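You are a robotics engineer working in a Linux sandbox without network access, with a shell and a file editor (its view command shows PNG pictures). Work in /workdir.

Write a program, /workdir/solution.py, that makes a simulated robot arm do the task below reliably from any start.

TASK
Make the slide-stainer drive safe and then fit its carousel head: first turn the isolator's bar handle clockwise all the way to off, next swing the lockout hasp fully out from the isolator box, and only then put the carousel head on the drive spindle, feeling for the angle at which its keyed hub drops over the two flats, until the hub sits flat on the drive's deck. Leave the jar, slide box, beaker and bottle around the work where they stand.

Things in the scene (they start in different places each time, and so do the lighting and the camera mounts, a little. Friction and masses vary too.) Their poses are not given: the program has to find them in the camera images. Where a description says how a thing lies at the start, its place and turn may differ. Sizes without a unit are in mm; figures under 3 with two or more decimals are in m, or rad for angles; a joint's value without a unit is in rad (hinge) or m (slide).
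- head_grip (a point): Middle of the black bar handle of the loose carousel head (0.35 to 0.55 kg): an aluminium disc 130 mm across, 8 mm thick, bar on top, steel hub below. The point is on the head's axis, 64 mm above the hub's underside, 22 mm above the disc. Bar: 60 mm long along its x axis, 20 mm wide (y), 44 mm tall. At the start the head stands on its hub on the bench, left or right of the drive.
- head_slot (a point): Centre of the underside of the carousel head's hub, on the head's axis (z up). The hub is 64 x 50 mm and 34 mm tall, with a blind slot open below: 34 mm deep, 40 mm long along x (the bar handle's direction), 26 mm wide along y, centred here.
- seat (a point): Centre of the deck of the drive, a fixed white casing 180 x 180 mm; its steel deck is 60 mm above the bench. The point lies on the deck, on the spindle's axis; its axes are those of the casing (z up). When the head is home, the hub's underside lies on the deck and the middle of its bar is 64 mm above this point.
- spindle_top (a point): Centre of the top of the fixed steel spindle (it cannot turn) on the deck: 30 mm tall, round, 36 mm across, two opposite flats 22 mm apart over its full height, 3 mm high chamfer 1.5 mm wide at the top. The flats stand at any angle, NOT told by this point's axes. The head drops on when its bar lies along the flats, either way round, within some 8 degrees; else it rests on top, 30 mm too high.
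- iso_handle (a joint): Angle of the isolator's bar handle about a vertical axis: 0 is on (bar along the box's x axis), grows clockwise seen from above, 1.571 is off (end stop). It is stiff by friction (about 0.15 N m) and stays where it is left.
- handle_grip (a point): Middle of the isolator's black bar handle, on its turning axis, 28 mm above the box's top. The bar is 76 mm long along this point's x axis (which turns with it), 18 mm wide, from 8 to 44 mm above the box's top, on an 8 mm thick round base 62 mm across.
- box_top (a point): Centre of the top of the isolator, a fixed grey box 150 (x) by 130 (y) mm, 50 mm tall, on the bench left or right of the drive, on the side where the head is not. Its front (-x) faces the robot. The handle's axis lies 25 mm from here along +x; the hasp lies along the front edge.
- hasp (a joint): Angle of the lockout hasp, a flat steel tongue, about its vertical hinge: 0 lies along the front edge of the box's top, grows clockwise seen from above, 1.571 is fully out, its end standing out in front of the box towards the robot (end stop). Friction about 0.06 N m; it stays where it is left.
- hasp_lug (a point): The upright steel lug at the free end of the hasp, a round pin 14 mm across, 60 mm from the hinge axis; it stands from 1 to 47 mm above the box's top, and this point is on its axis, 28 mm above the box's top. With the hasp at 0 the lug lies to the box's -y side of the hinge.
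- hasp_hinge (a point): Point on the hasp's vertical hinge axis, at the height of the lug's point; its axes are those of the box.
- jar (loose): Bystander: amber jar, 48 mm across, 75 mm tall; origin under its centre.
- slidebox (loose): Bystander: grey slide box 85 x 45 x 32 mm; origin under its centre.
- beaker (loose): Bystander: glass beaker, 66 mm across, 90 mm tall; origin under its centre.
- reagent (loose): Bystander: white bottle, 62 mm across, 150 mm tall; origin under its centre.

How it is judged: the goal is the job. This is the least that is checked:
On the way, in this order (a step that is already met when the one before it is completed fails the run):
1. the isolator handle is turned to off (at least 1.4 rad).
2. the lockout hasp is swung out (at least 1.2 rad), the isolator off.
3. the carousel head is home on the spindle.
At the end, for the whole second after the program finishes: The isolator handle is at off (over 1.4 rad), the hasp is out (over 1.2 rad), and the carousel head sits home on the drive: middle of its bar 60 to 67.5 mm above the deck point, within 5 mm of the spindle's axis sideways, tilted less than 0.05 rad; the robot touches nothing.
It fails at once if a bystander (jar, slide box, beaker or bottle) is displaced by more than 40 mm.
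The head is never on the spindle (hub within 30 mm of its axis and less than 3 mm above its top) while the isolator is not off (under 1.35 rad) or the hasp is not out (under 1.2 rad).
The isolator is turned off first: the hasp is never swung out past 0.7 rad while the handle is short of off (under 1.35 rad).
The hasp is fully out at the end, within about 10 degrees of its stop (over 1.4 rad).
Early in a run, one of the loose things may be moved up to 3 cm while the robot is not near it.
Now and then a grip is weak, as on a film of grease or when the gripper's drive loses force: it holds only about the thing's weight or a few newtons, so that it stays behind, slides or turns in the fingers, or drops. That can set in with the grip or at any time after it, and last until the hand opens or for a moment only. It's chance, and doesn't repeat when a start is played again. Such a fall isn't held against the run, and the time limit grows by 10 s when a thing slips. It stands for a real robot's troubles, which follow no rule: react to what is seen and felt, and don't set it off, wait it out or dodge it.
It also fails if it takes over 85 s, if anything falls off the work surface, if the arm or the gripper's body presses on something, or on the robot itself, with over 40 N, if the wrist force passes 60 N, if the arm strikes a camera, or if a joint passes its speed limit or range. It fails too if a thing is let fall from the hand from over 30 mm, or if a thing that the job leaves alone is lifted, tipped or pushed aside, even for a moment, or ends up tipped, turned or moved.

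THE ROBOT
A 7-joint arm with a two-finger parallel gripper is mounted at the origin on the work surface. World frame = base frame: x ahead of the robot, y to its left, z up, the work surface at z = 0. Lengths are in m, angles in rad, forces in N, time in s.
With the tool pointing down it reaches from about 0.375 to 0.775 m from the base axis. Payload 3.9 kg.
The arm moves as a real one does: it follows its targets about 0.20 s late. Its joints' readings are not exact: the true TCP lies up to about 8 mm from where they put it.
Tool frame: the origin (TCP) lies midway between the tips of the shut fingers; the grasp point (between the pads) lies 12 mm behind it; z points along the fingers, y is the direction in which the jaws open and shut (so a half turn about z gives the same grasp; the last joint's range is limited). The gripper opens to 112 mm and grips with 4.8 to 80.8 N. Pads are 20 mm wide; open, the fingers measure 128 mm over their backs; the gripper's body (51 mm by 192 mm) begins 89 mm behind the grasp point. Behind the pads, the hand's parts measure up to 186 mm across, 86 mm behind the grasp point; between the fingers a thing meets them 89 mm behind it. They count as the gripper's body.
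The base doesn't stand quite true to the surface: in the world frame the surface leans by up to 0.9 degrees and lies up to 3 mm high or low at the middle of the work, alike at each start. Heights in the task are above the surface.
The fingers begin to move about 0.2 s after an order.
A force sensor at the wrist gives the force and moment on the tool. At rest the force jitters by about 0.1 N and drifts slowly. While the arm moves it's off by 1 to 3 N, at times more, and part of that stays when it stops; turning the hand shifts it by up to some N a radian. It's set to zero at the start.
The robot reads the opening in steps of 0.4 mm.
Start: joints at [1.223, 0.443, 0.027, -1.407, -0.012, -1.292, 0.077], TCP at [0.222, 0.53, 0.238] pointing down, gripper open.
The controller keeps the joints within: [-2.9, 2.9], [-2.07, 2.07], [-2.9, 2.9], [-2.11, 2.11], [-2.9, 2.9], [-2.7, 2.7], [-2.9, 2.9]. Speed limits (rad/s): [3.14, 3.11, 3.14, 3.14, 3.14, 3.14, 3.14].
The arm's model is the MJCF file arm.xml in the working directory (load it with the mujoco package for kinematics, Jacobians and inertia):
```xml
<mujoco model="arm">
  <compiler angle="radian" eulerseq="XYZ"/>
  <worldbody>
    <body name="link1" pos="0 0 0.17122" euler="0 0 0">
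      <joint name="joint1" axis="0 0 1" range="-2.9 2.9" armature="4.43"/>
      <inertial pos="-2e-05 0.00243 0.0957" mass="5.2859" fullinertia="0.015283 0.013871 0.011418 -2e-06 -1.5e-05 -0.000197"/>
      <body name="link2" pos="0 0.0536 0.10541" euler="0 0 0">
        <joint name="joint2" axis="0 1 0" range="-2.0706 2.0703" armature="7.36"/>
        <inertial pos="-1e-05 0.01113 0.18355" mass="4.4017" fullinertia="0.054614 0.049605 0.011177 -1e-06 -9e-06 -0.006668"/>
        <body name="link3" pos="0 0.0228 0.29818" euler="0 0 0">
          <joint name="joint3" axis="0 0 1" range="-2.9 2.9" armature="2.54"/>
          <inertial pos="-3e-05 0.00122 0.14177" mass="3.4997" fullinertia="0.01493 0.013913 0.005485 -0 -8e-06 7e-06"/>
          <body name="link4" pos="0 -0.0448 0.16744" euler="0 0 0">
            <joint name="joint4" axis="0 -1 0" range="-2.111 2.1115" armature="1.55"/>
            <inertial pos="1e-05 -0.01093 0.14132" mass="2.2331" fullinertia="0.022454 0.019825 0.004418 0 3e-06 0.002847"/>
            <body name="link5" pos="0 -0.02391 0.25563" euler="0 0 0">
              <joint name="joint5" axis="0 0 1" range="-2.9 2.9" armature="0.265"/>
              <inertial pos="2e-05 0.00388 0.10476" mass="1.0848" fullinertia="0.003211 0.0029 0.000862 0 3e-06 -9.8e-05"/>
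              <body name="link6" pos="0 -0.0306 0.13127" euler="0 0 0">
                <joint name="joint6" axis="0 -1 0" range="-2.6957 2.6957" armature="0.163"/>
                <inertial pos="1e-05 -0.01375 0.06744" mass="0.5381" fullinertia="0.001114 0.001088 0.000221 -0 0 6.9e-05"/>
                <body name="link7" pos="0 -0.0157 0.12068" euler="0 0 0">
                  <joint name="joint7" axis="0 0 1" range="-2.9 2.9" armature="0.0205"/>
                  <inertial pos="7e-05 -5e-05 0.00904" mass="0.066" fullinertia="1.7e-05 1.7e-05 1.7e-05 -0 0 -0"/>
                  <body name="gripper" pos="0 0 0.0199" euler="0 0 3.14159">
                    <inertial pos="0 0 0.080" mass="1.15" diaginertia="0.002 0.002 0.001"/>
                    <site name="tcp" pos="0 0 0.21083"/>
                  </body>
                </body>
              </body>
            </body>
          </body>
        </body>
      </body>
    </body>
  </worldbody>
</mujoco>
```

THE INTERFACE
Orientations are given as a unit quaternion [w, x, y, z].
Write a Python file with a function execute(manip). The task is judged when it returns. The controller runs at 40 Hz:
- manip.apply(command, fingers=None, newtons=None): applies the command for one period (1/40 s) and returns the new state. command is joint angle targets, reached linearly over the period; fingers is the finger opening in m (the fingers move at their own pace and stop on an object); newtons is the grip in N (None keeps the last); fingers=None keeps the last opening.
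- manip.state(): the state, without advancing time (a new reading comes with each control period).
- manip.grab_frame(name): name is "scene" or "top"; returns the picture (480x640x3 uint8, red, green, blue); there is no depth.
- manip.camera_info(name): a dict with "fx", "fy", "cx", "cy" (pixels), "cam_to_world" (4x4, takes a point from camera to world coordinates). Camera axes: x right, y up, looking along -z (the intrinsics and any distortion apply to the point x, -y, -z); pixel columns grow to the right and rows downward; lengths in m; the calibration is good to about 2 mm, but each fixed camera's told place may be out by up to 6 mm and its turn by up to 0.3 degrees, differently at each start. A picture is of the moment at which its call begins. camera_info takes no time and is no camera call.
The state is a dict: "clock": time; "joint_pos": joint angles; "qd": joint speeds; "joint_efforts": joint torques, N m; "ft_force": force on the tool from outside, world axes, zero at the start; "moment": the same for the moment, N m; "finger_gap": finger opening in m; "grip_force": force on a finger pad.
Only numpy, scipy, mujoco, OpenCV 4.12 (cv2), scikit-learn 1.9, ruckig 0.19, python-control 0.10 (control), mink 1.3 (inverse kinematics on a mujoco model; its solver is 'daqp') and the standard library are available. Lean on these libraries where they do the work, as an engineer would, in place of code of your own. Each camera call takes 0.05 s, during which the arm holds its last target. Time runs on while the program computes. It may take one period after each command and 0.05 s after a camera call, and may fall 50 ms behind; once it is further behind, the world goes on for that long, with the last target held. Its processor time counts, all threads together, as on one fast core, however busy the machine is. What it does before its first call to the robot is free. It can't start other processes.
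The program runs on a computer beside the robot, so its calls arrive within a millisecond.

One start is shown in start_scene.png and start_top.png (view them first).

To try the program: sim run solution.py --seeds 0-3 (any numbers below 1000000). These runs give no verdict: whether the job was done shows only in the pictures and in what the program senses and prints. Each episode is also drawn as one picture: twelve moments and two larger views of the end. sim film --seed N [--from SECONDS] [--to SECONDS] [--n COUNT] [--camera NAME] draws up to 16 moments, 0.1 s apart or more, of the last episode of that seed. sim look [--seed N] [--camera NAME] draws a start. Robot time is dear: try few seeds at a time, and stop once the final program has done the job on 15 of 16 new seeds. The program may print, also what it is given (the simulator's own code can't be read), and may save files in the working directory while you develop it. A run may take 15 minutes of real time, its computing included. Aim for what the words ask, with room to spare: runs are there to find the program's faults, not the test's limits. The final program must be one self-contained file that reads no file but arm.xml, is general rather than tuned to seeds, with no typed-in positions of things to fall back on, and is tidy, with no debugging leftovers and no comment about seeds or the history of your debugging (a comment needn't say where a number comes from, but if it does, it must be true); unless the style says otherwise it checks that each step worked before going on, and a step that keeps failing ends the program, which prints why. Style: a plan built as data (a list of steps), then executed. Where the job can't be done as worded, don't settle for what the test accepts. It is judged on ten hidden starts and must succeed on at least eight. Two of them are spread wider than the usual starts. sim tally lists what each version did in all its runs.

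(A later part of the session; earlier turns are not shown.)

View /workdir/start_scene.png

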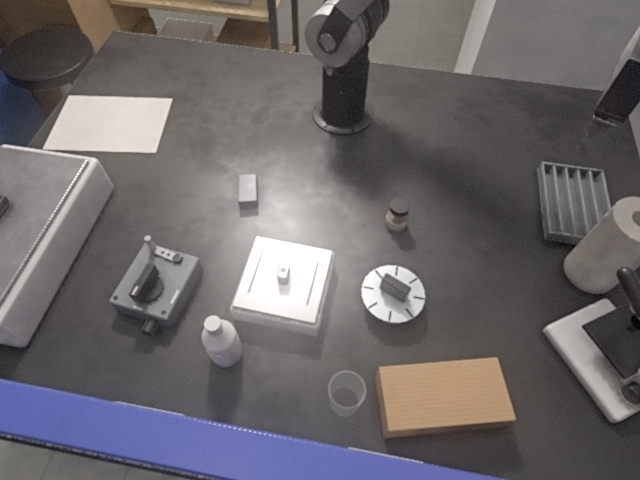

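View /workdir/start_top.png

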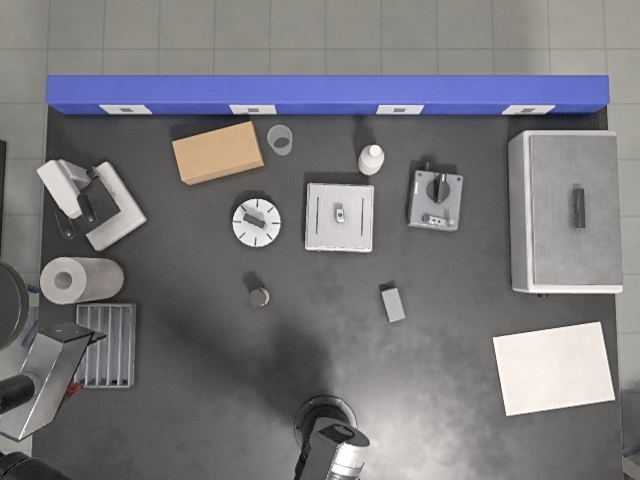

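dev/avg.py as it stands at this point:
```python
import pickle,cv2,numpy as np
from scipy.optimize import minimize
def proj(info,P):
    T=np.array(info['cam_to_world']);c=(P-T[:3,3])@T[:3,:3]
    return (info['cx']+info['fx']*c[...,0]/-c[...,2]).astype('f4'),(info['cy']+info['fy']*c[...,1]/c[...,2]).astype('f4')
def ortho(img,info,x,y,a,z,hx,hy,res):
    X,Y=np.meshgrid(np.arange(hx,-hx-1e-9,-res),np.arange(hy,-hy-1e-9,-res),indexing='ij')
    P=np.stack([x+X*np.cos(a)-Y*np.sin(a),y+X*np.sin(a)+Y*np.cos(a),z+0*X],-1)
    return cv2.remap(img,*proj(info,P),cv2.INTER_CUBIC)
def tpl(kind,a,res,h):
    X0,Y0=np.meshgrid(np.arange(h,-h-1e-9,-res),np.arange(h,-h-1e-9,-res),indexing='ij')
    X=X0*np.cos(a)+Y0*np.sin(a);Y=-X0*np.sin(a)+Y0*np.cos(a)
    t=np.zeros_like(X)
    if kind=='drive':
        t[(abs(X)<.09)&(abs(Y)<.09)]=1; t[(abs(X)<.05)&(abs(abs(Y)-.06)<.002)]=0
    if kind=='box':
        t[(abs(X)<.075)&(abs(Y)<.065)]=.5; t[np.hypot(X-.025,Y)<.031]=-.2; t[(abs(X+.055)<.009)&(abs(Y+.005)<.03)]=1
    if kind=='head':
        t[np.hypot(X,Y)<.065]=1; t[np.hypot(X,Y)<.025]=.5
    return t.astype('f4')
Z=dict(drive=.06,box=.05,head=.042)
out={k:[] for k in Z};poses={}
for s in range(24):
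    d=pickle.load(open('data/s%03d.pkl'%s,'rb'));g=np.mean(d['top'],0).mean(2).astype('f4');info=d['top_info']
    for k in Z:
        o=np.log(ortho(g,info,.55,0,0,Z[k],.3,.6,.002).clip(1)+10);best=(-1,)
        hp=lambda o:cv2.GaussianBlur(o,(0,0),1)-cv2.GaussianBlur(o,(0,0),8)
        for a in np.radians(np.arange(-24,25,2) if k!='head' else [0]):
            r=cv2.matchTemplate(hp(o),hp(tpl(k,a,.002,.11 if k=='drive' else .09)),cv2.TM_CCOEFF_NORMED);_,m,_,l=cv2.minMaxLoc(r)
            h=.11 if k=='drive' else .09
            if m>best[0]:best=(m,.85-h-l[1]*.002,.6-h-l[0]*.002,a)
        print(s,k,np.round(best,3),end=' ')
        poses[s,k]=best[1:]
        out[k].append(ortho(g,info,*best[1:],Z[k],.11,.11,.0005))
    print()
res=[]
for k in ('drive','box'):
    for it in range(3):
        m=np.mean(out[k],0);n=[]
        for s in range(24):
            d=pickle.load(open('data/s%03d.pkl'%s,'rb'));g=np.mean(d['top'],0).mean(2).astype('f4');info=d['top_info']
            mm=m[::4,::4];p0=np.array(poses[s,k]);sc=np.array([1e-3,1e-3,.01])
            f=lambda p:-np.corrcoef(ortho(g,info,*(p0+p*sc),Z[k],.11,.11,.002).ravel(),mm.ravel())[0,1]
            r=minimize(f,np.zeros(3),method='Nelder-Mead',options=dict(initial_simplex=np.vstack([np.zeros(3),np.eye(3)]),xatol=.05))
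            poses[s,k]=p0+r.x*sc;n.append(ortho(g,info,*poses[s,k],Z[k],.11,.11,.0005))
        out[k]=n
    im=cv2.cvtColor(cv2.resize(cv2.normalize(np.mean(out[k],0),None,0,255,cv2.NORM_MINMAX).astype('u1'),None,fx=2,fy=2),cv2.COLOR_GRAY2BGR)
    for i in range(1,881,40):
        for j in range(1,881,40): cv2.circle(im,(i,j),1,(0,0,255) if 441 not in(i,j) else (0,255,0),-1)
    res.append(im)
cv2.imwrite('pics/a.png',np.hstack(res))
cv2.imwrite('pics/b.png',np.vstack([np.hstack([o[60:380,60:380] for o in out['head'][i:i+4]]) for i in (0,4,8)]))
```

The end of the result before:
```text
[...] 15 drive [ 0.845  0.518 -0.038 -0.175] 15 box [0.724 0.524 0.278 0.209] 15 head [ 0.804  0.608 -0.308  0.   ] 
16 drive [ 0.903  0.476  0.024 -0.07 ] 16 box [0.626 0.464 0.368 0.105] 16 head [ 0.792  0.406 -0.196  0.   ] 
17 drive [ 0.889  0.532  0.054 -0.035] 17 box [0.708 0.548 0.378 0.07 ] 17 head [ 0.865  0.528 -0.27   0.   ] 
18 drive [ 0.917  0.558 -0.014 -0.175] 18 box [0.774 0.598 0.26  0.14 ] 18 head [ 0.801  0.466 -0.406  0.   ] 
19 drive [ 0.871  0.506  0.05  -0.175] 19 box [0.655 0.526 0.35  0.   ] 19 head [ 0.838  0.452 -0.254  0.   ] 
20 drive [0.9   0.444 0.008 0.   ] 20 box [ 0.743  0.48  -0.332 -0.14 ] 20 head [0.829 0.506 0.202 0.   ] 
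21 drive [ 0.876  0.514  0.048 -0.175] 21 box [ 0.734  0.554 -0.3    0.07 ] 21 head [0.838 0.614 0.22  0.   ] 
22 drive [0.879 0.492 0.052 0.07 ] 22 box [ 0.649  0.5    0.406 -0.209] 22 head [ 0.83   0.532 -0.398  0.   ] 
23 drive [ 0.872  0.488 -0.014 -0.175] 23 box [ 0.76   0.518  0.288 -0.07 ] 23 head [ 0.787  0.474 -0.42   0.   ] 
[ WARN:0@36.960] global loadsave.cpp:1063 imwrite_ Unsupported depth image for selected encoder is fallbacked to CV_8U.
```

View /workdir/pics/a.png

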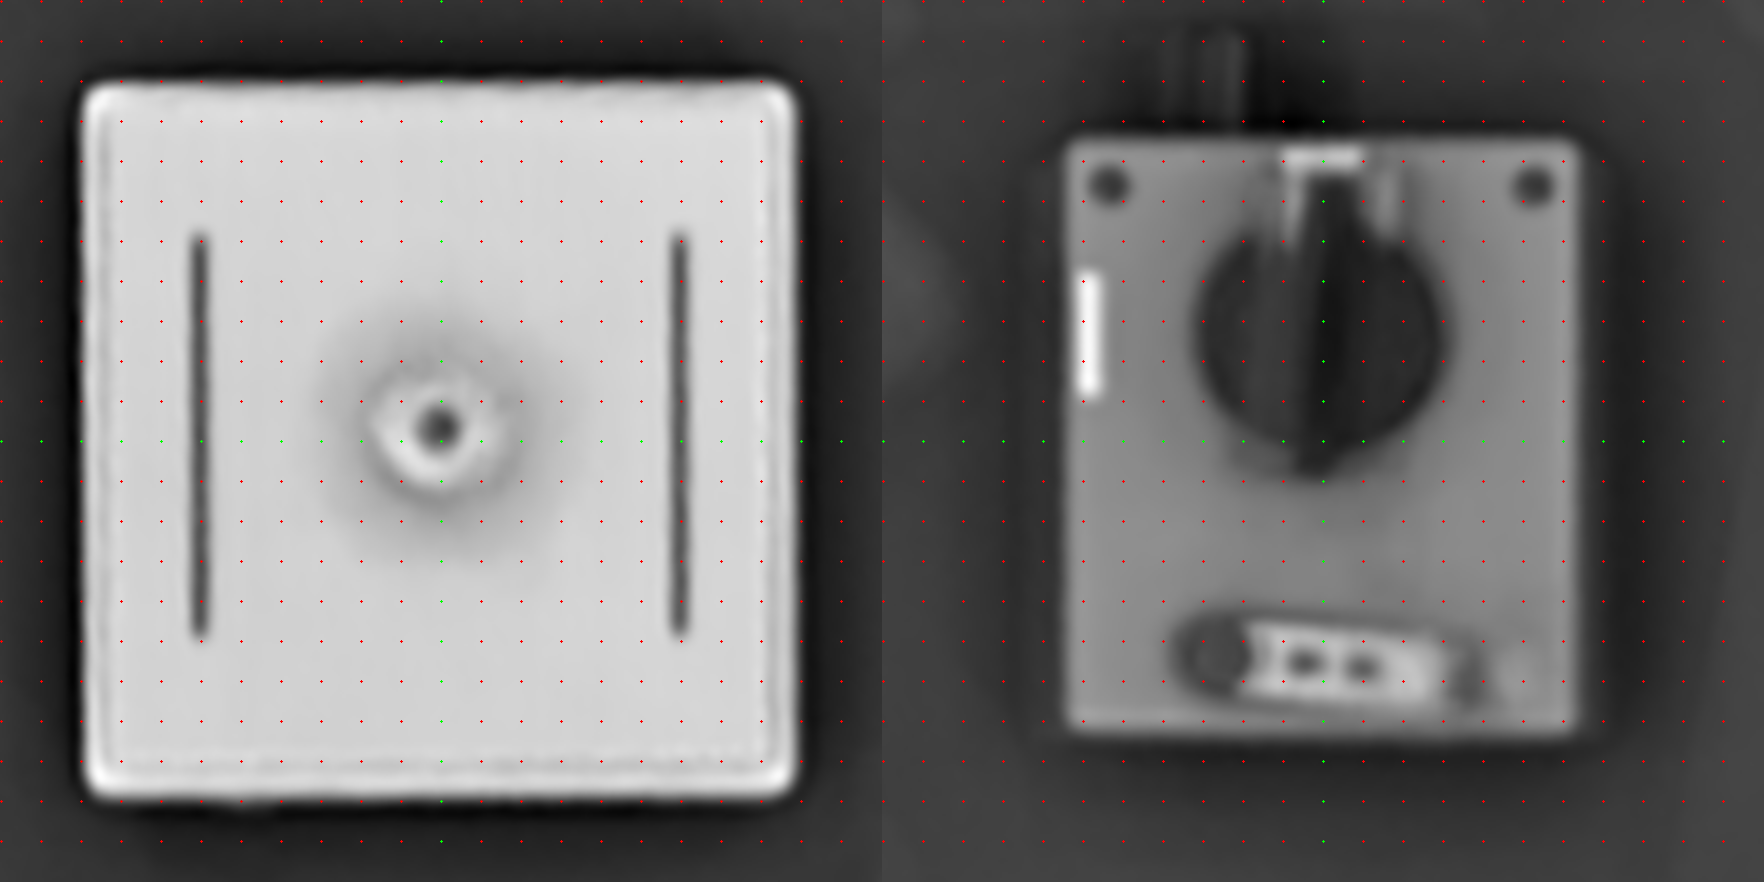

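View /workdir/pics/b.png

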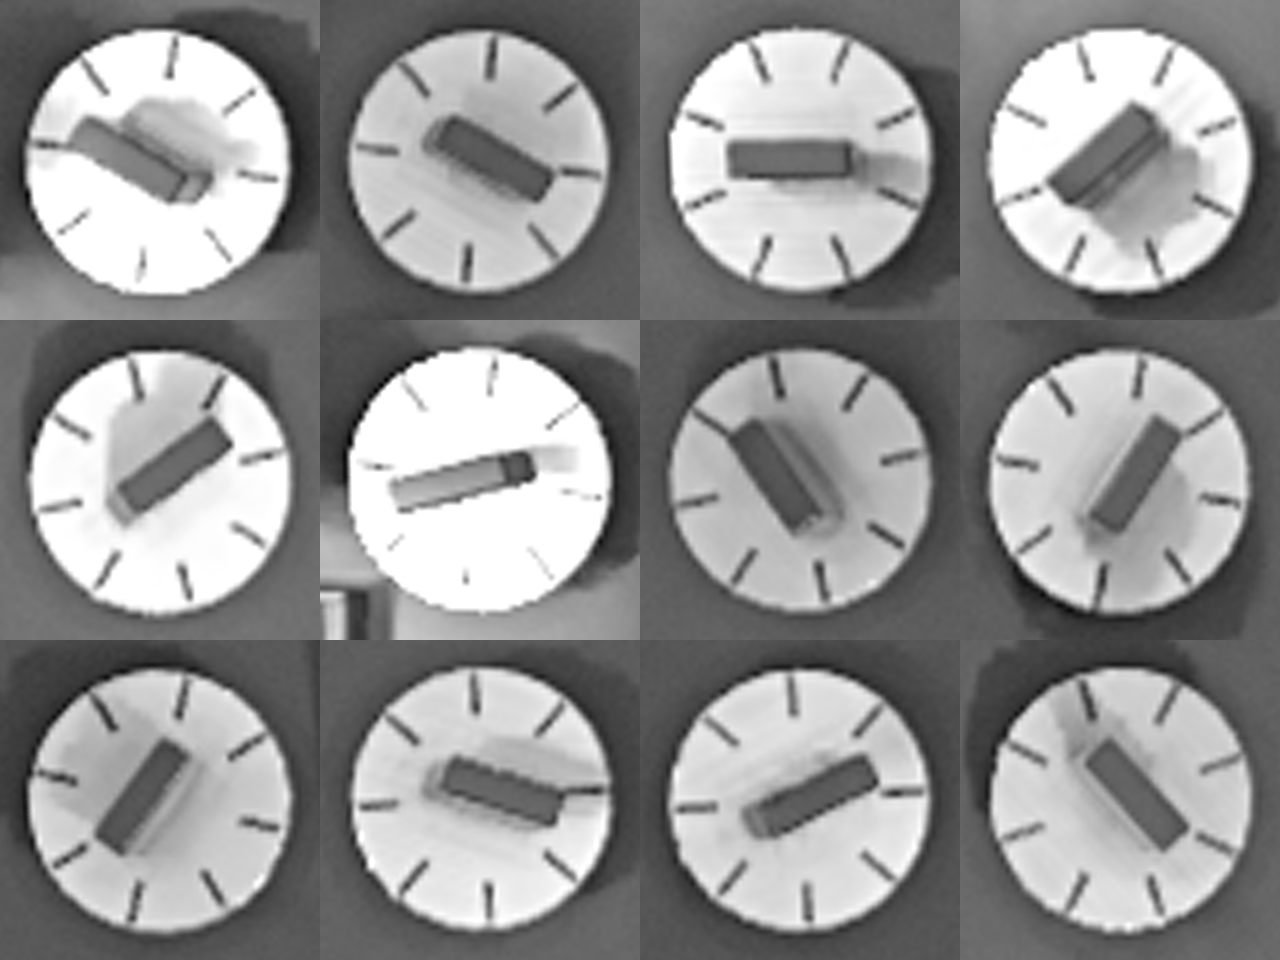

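```bash
cd /workdir; cat > dev/vis.py <<'E'
import cv2
import numpy as np
from scipy.spatial.transform import Rotation

cv2.setNumThreads(1)

# Geometry in m. Heights of the drive and the isolator are above the bench.
DECK_Z, SPINDLE_H = 0.060, 0.030
BOX_Z = 0.050
HANDLE_AXIS = np.array([0.025, 0.0, 0.0])       # from the centre of the box's top
HANDLE_H, HANDLE_W = 0.044, 0.018
HINGE = np.array([-0.055, 0.025, 0.0])          # from the centre of the box's top
HASP_R, LUG_H, LUG_W = 0.060, 0.047, 0.014
DISC_Z, BAR_TOP, BAR_W = 0.042, 0.086, 0.020    # from the hub's underside
UP = np.array([0.0, 0.0, 1.0])


def rot_z(angle):
    return Rotation.from_rotvec(np.multiply.outer(angle, UP)).as_matrix()


def heading(angle):
    return np.array([np.cos(angle), np.sin(angle), 0.0])


def wrap(angle, period):
    return (angle + period / 2) % period - period / 2


# ---------------------------------------------------------------- vision
# A model is an array (n, 2, 3) of point pairs; the first point of a pair looks brighter
# than the second. A pose is (x, y, z, yaw, lean about x, lean about y).

EDGE = 0.0022


def circle(x, y, z, radius, count, bright=True):
    """Pairs across the rim of a round patch."""
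    out = np.array([heading(a) for a in np.arange(count) * 2 * np.pi / count])
    pairs = np.stack([out * max(radius - EDGE, 0), out * (radius + EDGE)], 1) + [x, y, z]
    return pairs if bright else pairs[:, ::-1]


def rectangle(x, y, z, length, width, step, bright=True):
    """Pairs across the outline of a rectangular patch."""
    half, pairs = np.array([length, width]) / 2, []
    for across, along in ((0, 1), (1, 0)):
        count = max(1, round(2 * half[along] / step))
        for t in (np.arange(count) + 0.5) / count * 2 - 1:
            for side in (-1, 1):
                pair = np.zeros((2, 3))
                pair[:, along] = t * half[along]
                pair[:, across] = side * max(half[across] - EDGE, 0), side * (half[across] + EDGE)
                pairs.append(pair)
    pairs = np.array(pairs) + [x, y, z]
    return pairs if bright else pairs[:, ::-1]


DRIVE = np.concatenate([
    rectangle(0, 0, -0.003, 0.180, 0.180, 0.020),
    rectangle(0, 0.060, 0, 0.100, 0.004, 0.010, False),
    rectangle(0, -0.060, 0, 0.100, 0.004, 0.010, False),
    circle(0, 0, SPINDLE_H, 0.005, 24, False)])
BOX = np.concatenate([
    rectangle(0, 0, 0, 0.150, 0.130, 0.014),
    rectangle(0.025, 0.0585, 0, 0.032, 0.006, 0.006),
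    circle(0.063, 0.053, 0.001, 0.0045, 8, False),
    circle(0.063, -0.053, 0.001, 0.0045, 8, False),
    circle(HANDLE_AXIS[0], 0, 0.004, 0.031, 24, False)])
HANDLE = np.concatenate([
    rectangle(0, 0, HANDLE_H, 0.076, HANDLE_W, 0.008, False),
    rectangle(0.026, 0, HANDLE_H, 0.020, 0.004, 0.003)])
HASP = np.concatenate([
    rectangle(0, -0.032, 0.005, 0.020, 0.044, 0.005),
    circle(0, -0.021, 0.005, 0.0035, 8, False),
    circle(0, -0.035, 0.005, 0.0035, 8, False),
    circle(0, -HASP_R, LUG_H, LUG_W / 2, 12)])
HEAD = np.concatenate(
    [circle(0, 0, DISC_Z, 0.065, 48), rectangle(0, 0, BAR_TOP, 0.060, BAR_W, 0.006, False)]
    + [rectangle(0.051, 0, DISC_Z, 0.018, 0.003, 0.006, False) @ rot_z(a).T
       for a in np.radians(np.arange(22.5, 360, 45))])


def pose_rotation(pose):
    lean = np.zeros(pose.shape[:-1] + (3,))
    lean[..., :2] = pose[..., 4:]
    return Rotation.from_rotvec(lean).as_matrix() @ rot_z(pose[..., 3])


def flat_pose(point, yaw):
    return np.array([*point, yaw, 0.0, 0.0])


class View:
    """One camera picture with its calibration; `shift` moves the camera's told place."""

    def __init__(self, frame, info, shift=0.0):
        self.grey = cv2.GaussianBlur(np.mean(frame, 2, dtype=np.float32), (0, 0), 0.6)
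        to_world = np.array(info["cam_to_world"])
        self.origin = to_world[:3, 3] + shift
        inner = np.array([[info["fx"], 0, -info["cx"]], [0, -info["fy"], -info["cy"]], [0, 0, -1]])
        self.matrix = inner @ to_world[:3, :3].T

    def pixels(self, points):
        rays = (points - self.origin) @ self.matrix.T
        return (rays[..., :2] / rays[..., 2:]).astype(np.float32)

    def sample(self, points):
        """Grey values at an array (rows, columns, 3) of world points."""
        return cv2.remap(self.grey, self.pixels(points), None, cv2.INTER_LINEAR,
                         borderMode=cv2.BORDER_REPLICATE)

    def contrast(self, model, poses):
        """Relative contrast of each of the model's pairs at each pose."""
        points = model.reshape(-1, 3) @ pose_rotation(poses).transpose(0, 2, 1) + poses[:, None, :3]
        grey = self.sample(points)
        return (grey[:, 0::2] - grey[:, 1::2]) / (grey[:, 0::2] + grey[:, 1::2] + 20)


def score(views, model, poses):
    """How well each pose fits: the mean contrast, compressed so that no one edge rules."""
    contrast = np.hstack([view.contrast(model, poses) for view in views])
    return np.mean(contrast / np.sqrt(np.abs(contrast) + 0.03), 1)


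def refine(views, model, pose, spread, rounds=8, count=120):
    """Cross-entropy search for the best pose near `pose`; returns it with its score."""
    random, spread = np.random.default_rng(0), np.array(spread, float)
    for _ in range(rounds):
        poses = pose + spread * random.standard_normal((count, 6))
        poses[0] = pose
        best = poses[np.argsort(-score(views, model, poses))[:count // 12]]
        pose, spread = best.mean(0), 0.4 * spread + 0.6 * best.std(0)
    return pose, score(views, model, pose[None])[0]


def candidates(view, model, z, yaws, keep):
    """The best upright poses of a model, by correlation over a plan view of the arm's reach."""
    cell, half = 0.003, 45
    xs, ys = np.arange(0.10, 0.95, cell), np.arange(-0.70, 0.70, cell)
    plan = np.log(view.sample(np.stack(np.meshgrid(xs, ys, z, indexing="ij"), -1)[:, :, 0]) + 10)
    plan = np.clip(plan - cv2.GaussianBlur(plan, (0, 0), 3), -0.15, 0.15)
    level = np.median(model[..., 2])
    pairs = model[np.abs(model[:, 0, 2] - level) < 0.01]
    maps = []
    for yaw in yaws:
        kernel = np.zeros((2 * half + 1,) * 2, np.float32)
        cells = np.round((pairs @ rot_z(yaw).T)[..., :2] / cell).astype(int) + half
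        np.add.at(kernel, (cells[..., 0], cells[..., 1]), np.tile([1, -1], (len(cells), 1)))
        maps.append(cv2.filter2D(plan, -1, cv2.GaussianBlur(kernel, (0, 0), 0.7)))
    best, which, found = np.max(maps, 0), np.argmax(maps, 0), []
    for _ in range(keep):
        i, j = np.unravel_index(best.argmax(), best.shape)
        found.append(flat_pose([xs[i], ys[j], z - level], yaws[which[i, j]]))
        cv2.circle(best, (int(j), int(i)), 10, -1e9, -1)
    return found


def find_fixture(top, scene, model, z):
    """A fixed thing's pose as each of the two cameras has it, and the lower of their scores."""
    starts = candidates(top, model, z, np.radians(np.arange(-44, 45, 4)), 3)
    in_top, top_score = max((refine([top], model, p, [0.002, 0.002, 0, 0.03, 0, 0]) for p in starts),
                            key=lambda fit: fit[1])
    offsets = np.mgrid[-0.024:0.025:0.002, -0.024:0.025:0.002].reshape(2, -1).T
    grid = in_top + np.pad(offsets, ((0, 0), (0, 4)))
    start = grid[score([scene], model, grid).argmax()]
    in_scene, scene_score = refine([scene], model, start, [0.002, 0.002, 0, 0.01, 0, 0])
    return in_top, in_scene, min(top_score, scene_score)


def joint_angle(views, model, box, axis):
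    """Clockwise angle of a part that turns about `axis` on the isolator, and the fit's score."""
    angles = np.arange(-0.2, 1.8, 0.01)
    poses = np.tile(flat_pose(box[:3] + rot_z(box[3]) @ axis, box[3]), (len(angles), 1))
    poses[:, 3] -= angles
    scores = score(views, model, poses)
    return angles[scores.argmax()], scores.max()


def flats_angle(views, drive):
    """Direction of the spindle's flats: where long straight edges show best, dark or bright."""
    angles = np.radians(np.arange(0, 180, 1.0))
    poses = np.tile(drive, (len(angles), 1))
    poses[:, 3] = angles
    total = np.zeros(len(angles))
    for view in views:
        for side in (-1, 1):
            for z, y in ((SPINDLE_H, 0.0095), (SPINDLE_H - 0.003, 0.011), (0.0, 0.011)):
                edge = np.array([[[x, side * (y - EDGE), z], [x, side * (y + EDGE), z]]
                                 for x in np.linspace(-0.012, 0.012, 9)])
                contrast = view.contrast(edge, poses)
                total += np.maximum(np.abs(contrast.mean(1)) - 0.5 * contrast.std(1), 0)
    return angles[total.argmax()]
E
cat > dev/tv.py <<'E'
import sys,pickle,time;sys.path.insert(0,'dev')
from vis import *
np.set_printoptions(precision=3,suppress=True,linewidth=200)
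rows=[];sp=[]
def crop(v,img,P,models,h=45,k=4):
    c=np.round(v.pixels(P)).astype(int);im=cv2.resize(cv2.getRectSubPix(img,(2*h+1,2*h+1),(float(c[0]),float(c[1]))),None,fx=k,fy=k,interpolation=cv2.INTER_CUBIC)[...,::-1].copy()
    for m,p in models:
        for u in v.pixels(m.mean(1)@pose_rotation(p).T+p[:3]): cv2.circle(im,tuple(np.round((u-c+h+.5)*k-.5).astype(int).tolist()),1,(0,0,255),-1)
    return im
for s in range(24):
    d=pickle.load(open('data/s%03d.pkl'%s,'rb'));t0=time.process_time()
    T,S=[View(d[n][0],d[n+'_info']) for n in('top','scene')]
    a,b,sd=find_fixture(T,S,DRIVE,DECK_Z);c,e,sb=find_fixture(T,S,BOX,BOX_Z)
    sh=(a-b)[:3]/2
    T,S=View(d['top'][0],d['top_info'],-sh),View(d['scene'][0],d['scene_info'],sh)
    dr=(a+b)/2;c[:3]-=sh;e[:3]+=sh
    h=candidates(T,HEAD,DISC_Z,np.radians(np.arange(0,45,5)),1)[0]
    hs=np.tile(h,(4,1));hs[:,3]+=np.arange(4)*np.pi/4;h=hs[score([T],HEAD,hs).argmax()]
    h,sh_=refine([T],HEAD,h,[.002,.002,0,.04,0,0]);h2,s2=refine([S],HEAD,h,[.003,.003,0,.04,0,0])
    fa=[flats_angle(v,dr) for v in([T],[S],[T,S])]
    ja=[joint_angle([v],m,p,ax) for m,ax in((HANDLE,HANDLE_AXIS),(HASP,HINGE)) for v,p in((T,c),(S,e))]
    print(s,'sh',sh[:2]*2e3,'dyaw %.3f %.3f'%(a[3]-b[3],c[3]-e[3]),'box d',(c-e)[:2]*1e3,'head d',(h-h2)[:2]*1e3,'sc',np.array([sd,sb,sh_,s2]),np.degrees(fa).round(),np.array(ja).ravel().round(2),'%.2f'%(time.process_time()-t0))
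    part=lambda p,ax,an:flat_pose(p[:3]+rot_z(p[3])@ax,p[3]-an)
    if s<8: rows.append(np.hstack([crop(T,d['top'][0],c[:3],[(BOX,c),(HANDLE,part(c,HANDLE_AXIS,ja[0][0])),(HASP,part(c,HINGE,ja[2][0]))]),crop(S,d['scene'][0],e[:3],[(BOX,e),(HANDLE,part(e,HANDLE_AXIS,ja[1][0])),(HASP,part(e,HINGE,ja[3][0]))]),crop(S,d['scene'][0],dr[:3],[(DRIVE,dr)]),crop(S,d['scene'][0],h2[:3]+UP*.04,[(HEAD,h2)])]))
    p=dr.copy();p[3]=fa[2];m=rectangle(0,0,.027,.03,.022,.008)
    sp.append(np.hstack([crop(v,d[n][0],dr[:3]+UP*.02,[(m,p)],14,7) for v,n in((T,'top'),(S,'scene'))]))
cv2.imwrite('pics/a.png',np.vstack(rows[:4]));cv2.imwrite('pics/b.png',np.vstack([np.hstack(sp[i:i+4]) for i in range(0,24,4)]))
E
python dev/tv.py
```

View /workdir/pics/a.png

View /workdir/pics/b.png

```text
0 sh [8.685 2.361] dyaw 0.001 -0.010 box d [0.348 0.711] head d [ 1.961 -1.71 ] sc [0.265 0.283 0.373 0.188] [29. 30. 29.] [0.08 0.15 0.12 0.18 0.03 0.32 0.08 0.29] 1.64
1 sh [-11.242   7.365] dyaw -0.000 0.011 box d [2.724 1.368] head d [ 0.152 -0.441] sc [0.335 0.238 0.416 0.327] [167. 176. 172.] [0.06 0.13 0.04 0.11 0.02 0.27 0.04 0.38] 1.42
2 sh [ 3.495 -4.974] dyaw 0.000 -0.001 box d [ 1.641 -3.168] head d [0.986 1.642] sc [0.29  0.279 0.416 0.341] [85. 89. 85.] [0.1  0.15 0.15 0.18 0.06 0.23 0.07 0.34] 1.22
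3 sh [-4.173 -5.   ] dyaw 0.004 -0.000 box d [ 1.858 -0.676] head d [2.627 1.516] sc [0.329 0.306 0.374 0.395] [120. 122. 122.] [0.12 0.11 0.11 0.23 0.13 0.26 0.14 0.27] 1.33
4 sh [-2.079 -0.149] dyaw -0.010 -0.008 box d [ 2.92  -2.686] head d [-0.243  0.348] sc [0.2   0.341 0.42  0.358] [110. 108. 108.] [0.13 0.14 0.12 0.18 0.01 0.32 0.07 0.4 ] 1.36
5 sh [-3.716  2.496] dyaw -0.009 -0.013 box d [-0.799  1.722] head d [ 2.928 -0.389] sc [0.339 0.325 0.3   0.267] [178.   6.   1.] [0.09 0.18 0.12 0.14 0.11 0.25 0.15 0.34] 1.26
6 sh [-7.651 -2.734] dyaw 0.002 -0.006 box d [ 1.625 -0.488] head d [ 2.079 -0.757] sc [0.313 0.337 0.401 0.356] [149. 146. 148.] [0.03 0.15 0.06 0.2  0.16 0.3  0.18 0.38] 1.19
7 sh [-1.642 -4.065] dyaw 0.008 0.004 box d [ 1.595 -0.306] head d [4.379 0.037] sc [0.297 0.355 0.416 0.343] [48. 62. 58.] [0.11 0.1  0.1  0.17 0.13 0.34 0.14 0.39] 1.09
8 sh [-10.021  -1.559] dyaw -0.001 -0.015 box d [ 3.51 -0.14] head d [2.307 1.729] sc [0.341 0.214 0.436 0.398] [161. 166. 163.] [0.11 0.11 0.07 0.03 0.11 0.3  0.12 0.24] 1.68
9 sh [ 6.257 -1.253] dyaw -0.008 0.003 box d [3.292 0.135] head d [-0.127 -1.308] sc [0.275 0.347 0.422 0.346] [116. 110. 115.] [0.12 0.12 0.14 0.08 0.11 0.32 0.13 0.42] 1.65
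10 sh [-5.221 -4.449] dyaw -0.009 -0.010 box d [ 2.092 -0.167] head d [0.485 0.155] sc [0.268 0.238 0.43  0.311] [52. 44. 52.] [0.1  0.15 0.11 0.07 0.01 0.29 0.07 0.28] 1.64
11 sh [-6.813  2.517] dyaw -0.004 -0.004 box d [2.367 0.954] head d [ 1.524 -0.552] sc [0.258 0.36  0.405 0.277] [104. 100. 102.] [0.08 0.13 0.06 0.14 0.15 0.33 0.18 0.43] 1.61
12 sh [-8.173  2.968] dyaw 0.002 -0.006 box d [3.191 1.84 ] head d [ 2.727 -1.054] sc [0.313 0.346 0.415 0.329] [106. 100. 106.] [0.14 0.07 0.13 0.23 0.04 0.35 0.07 0.37] 1.61
13 sh [3.629 1.322] dyaw -0.002 -0.001 box d [2.586 1.866] head d [ 2.349 -0.288] sc [0.358 0.285 0.398 0.34 ] [69. 77. 73.] [0.03 0.07 0.04 0.14 0.08 0.33 0.1  0.4 ] 1.31
14 sh [-6.226 -0.581] dyaw -0.002 -0.001 box d [2.485 1.276] head d [4.77  0.463] sc [0.292 0.375 0.356 0.373] [50. 37. 47.] [0.09 0.18 0.12 0.2  0.22 0.36 0.17 0.31] 1.62
15 sh [-3.587  1.541] dyaw 0.005 0.001 box d [1.193 1.252] head d [ 2.869 -1.377] sc [0.323 0.325 0.227 0.386] [ 45. 131. 137.] [0.03 0.11 0.01 0.18 0.11 0.35 0.12 0.36] 1.68
16 sh [-11.89  -10.007] dyaw -0.002 -0.001 box d [2.647 2.075] head d [ 0.507 -3.058] sc [0.381 0.376 0.429 0.325] [63. 59. 61.] [ 0.    0.15 -0.02  0.18  0.09  0.27  0.09  0.36] 1.49
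17 sh [-13.706   5.576] dyaw 0.004 -0.015 box d [3.503 1.55 ] head d [1.123 0.14 ] sc [0.317 0.253 0.412 0.35 ] [17. 16. 16.] [0.09 0.1  0.02 0.07 0.   0.31 0.   0.3 ] 1.62
18 sh [-5.834 -0.988] dyaw 0.006 -0.007 box d [1.424 1.01 ] head d [ 1.34  -1.934] sc [0.258 0.333 0.397 0.285] [5. 2. 3.] [0.11 0.15 0.09 0.16 0.11 0.26 0.14 0.41] 1.77
19 sh [4.804 3.064] dyaw 0.002 -0.002 box d [ 1.417 -0.777] head d [2.463 0.813] sc [0.339 0.334 0.41  0.311] [173. 179. 175.] [0.06 0.11 0.04 0.18 0.13 0.33 0.15 0.33] 1.59
20 sh [-6.074 -1.985] dyaw -0.000 -0.022 box d [ 3.154 -1.249] head d [2.028 0.639] sc [0.297 0.204 0.412 0.414] [85. 89. 87.] [0.01 0.13 1.66 0.03 0.06 0.33 0.1  0.28] 1.80
21 sh [4.135 6.496] dyaw 0.002 0.001 box d [ 1.403 -0.486] head d [ 3.246 -0.229] sc [0.339 0.36  0.341 0.397] [106.  97. 101.] [0.03 0.15 0.06 0.25 0.2  0.31 0.19 0.28] 1.51
22 sh [-0.361 -5.778] dyaw -0.003 -0.003 box d [3.309 1.831] head d [ 1.977 -1.947] sc [0.315 0.343 0.429 0.308] [63. 67. 63.] [-0.02  0.09  0.    0.18  0.08  0.39  0.07  0.37] 1.68
23 sh [-0.835 -6.776] dyaw -0.006 -0.003 box d [3.426 0.636] head d [-0.097 -1.464] sc [0.294 0.357 0.413 0.315] [129. 116. 128.] [0.11 0.15 0.09 0.25 0.14 0.35 0.13 0.33] 1.77
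```

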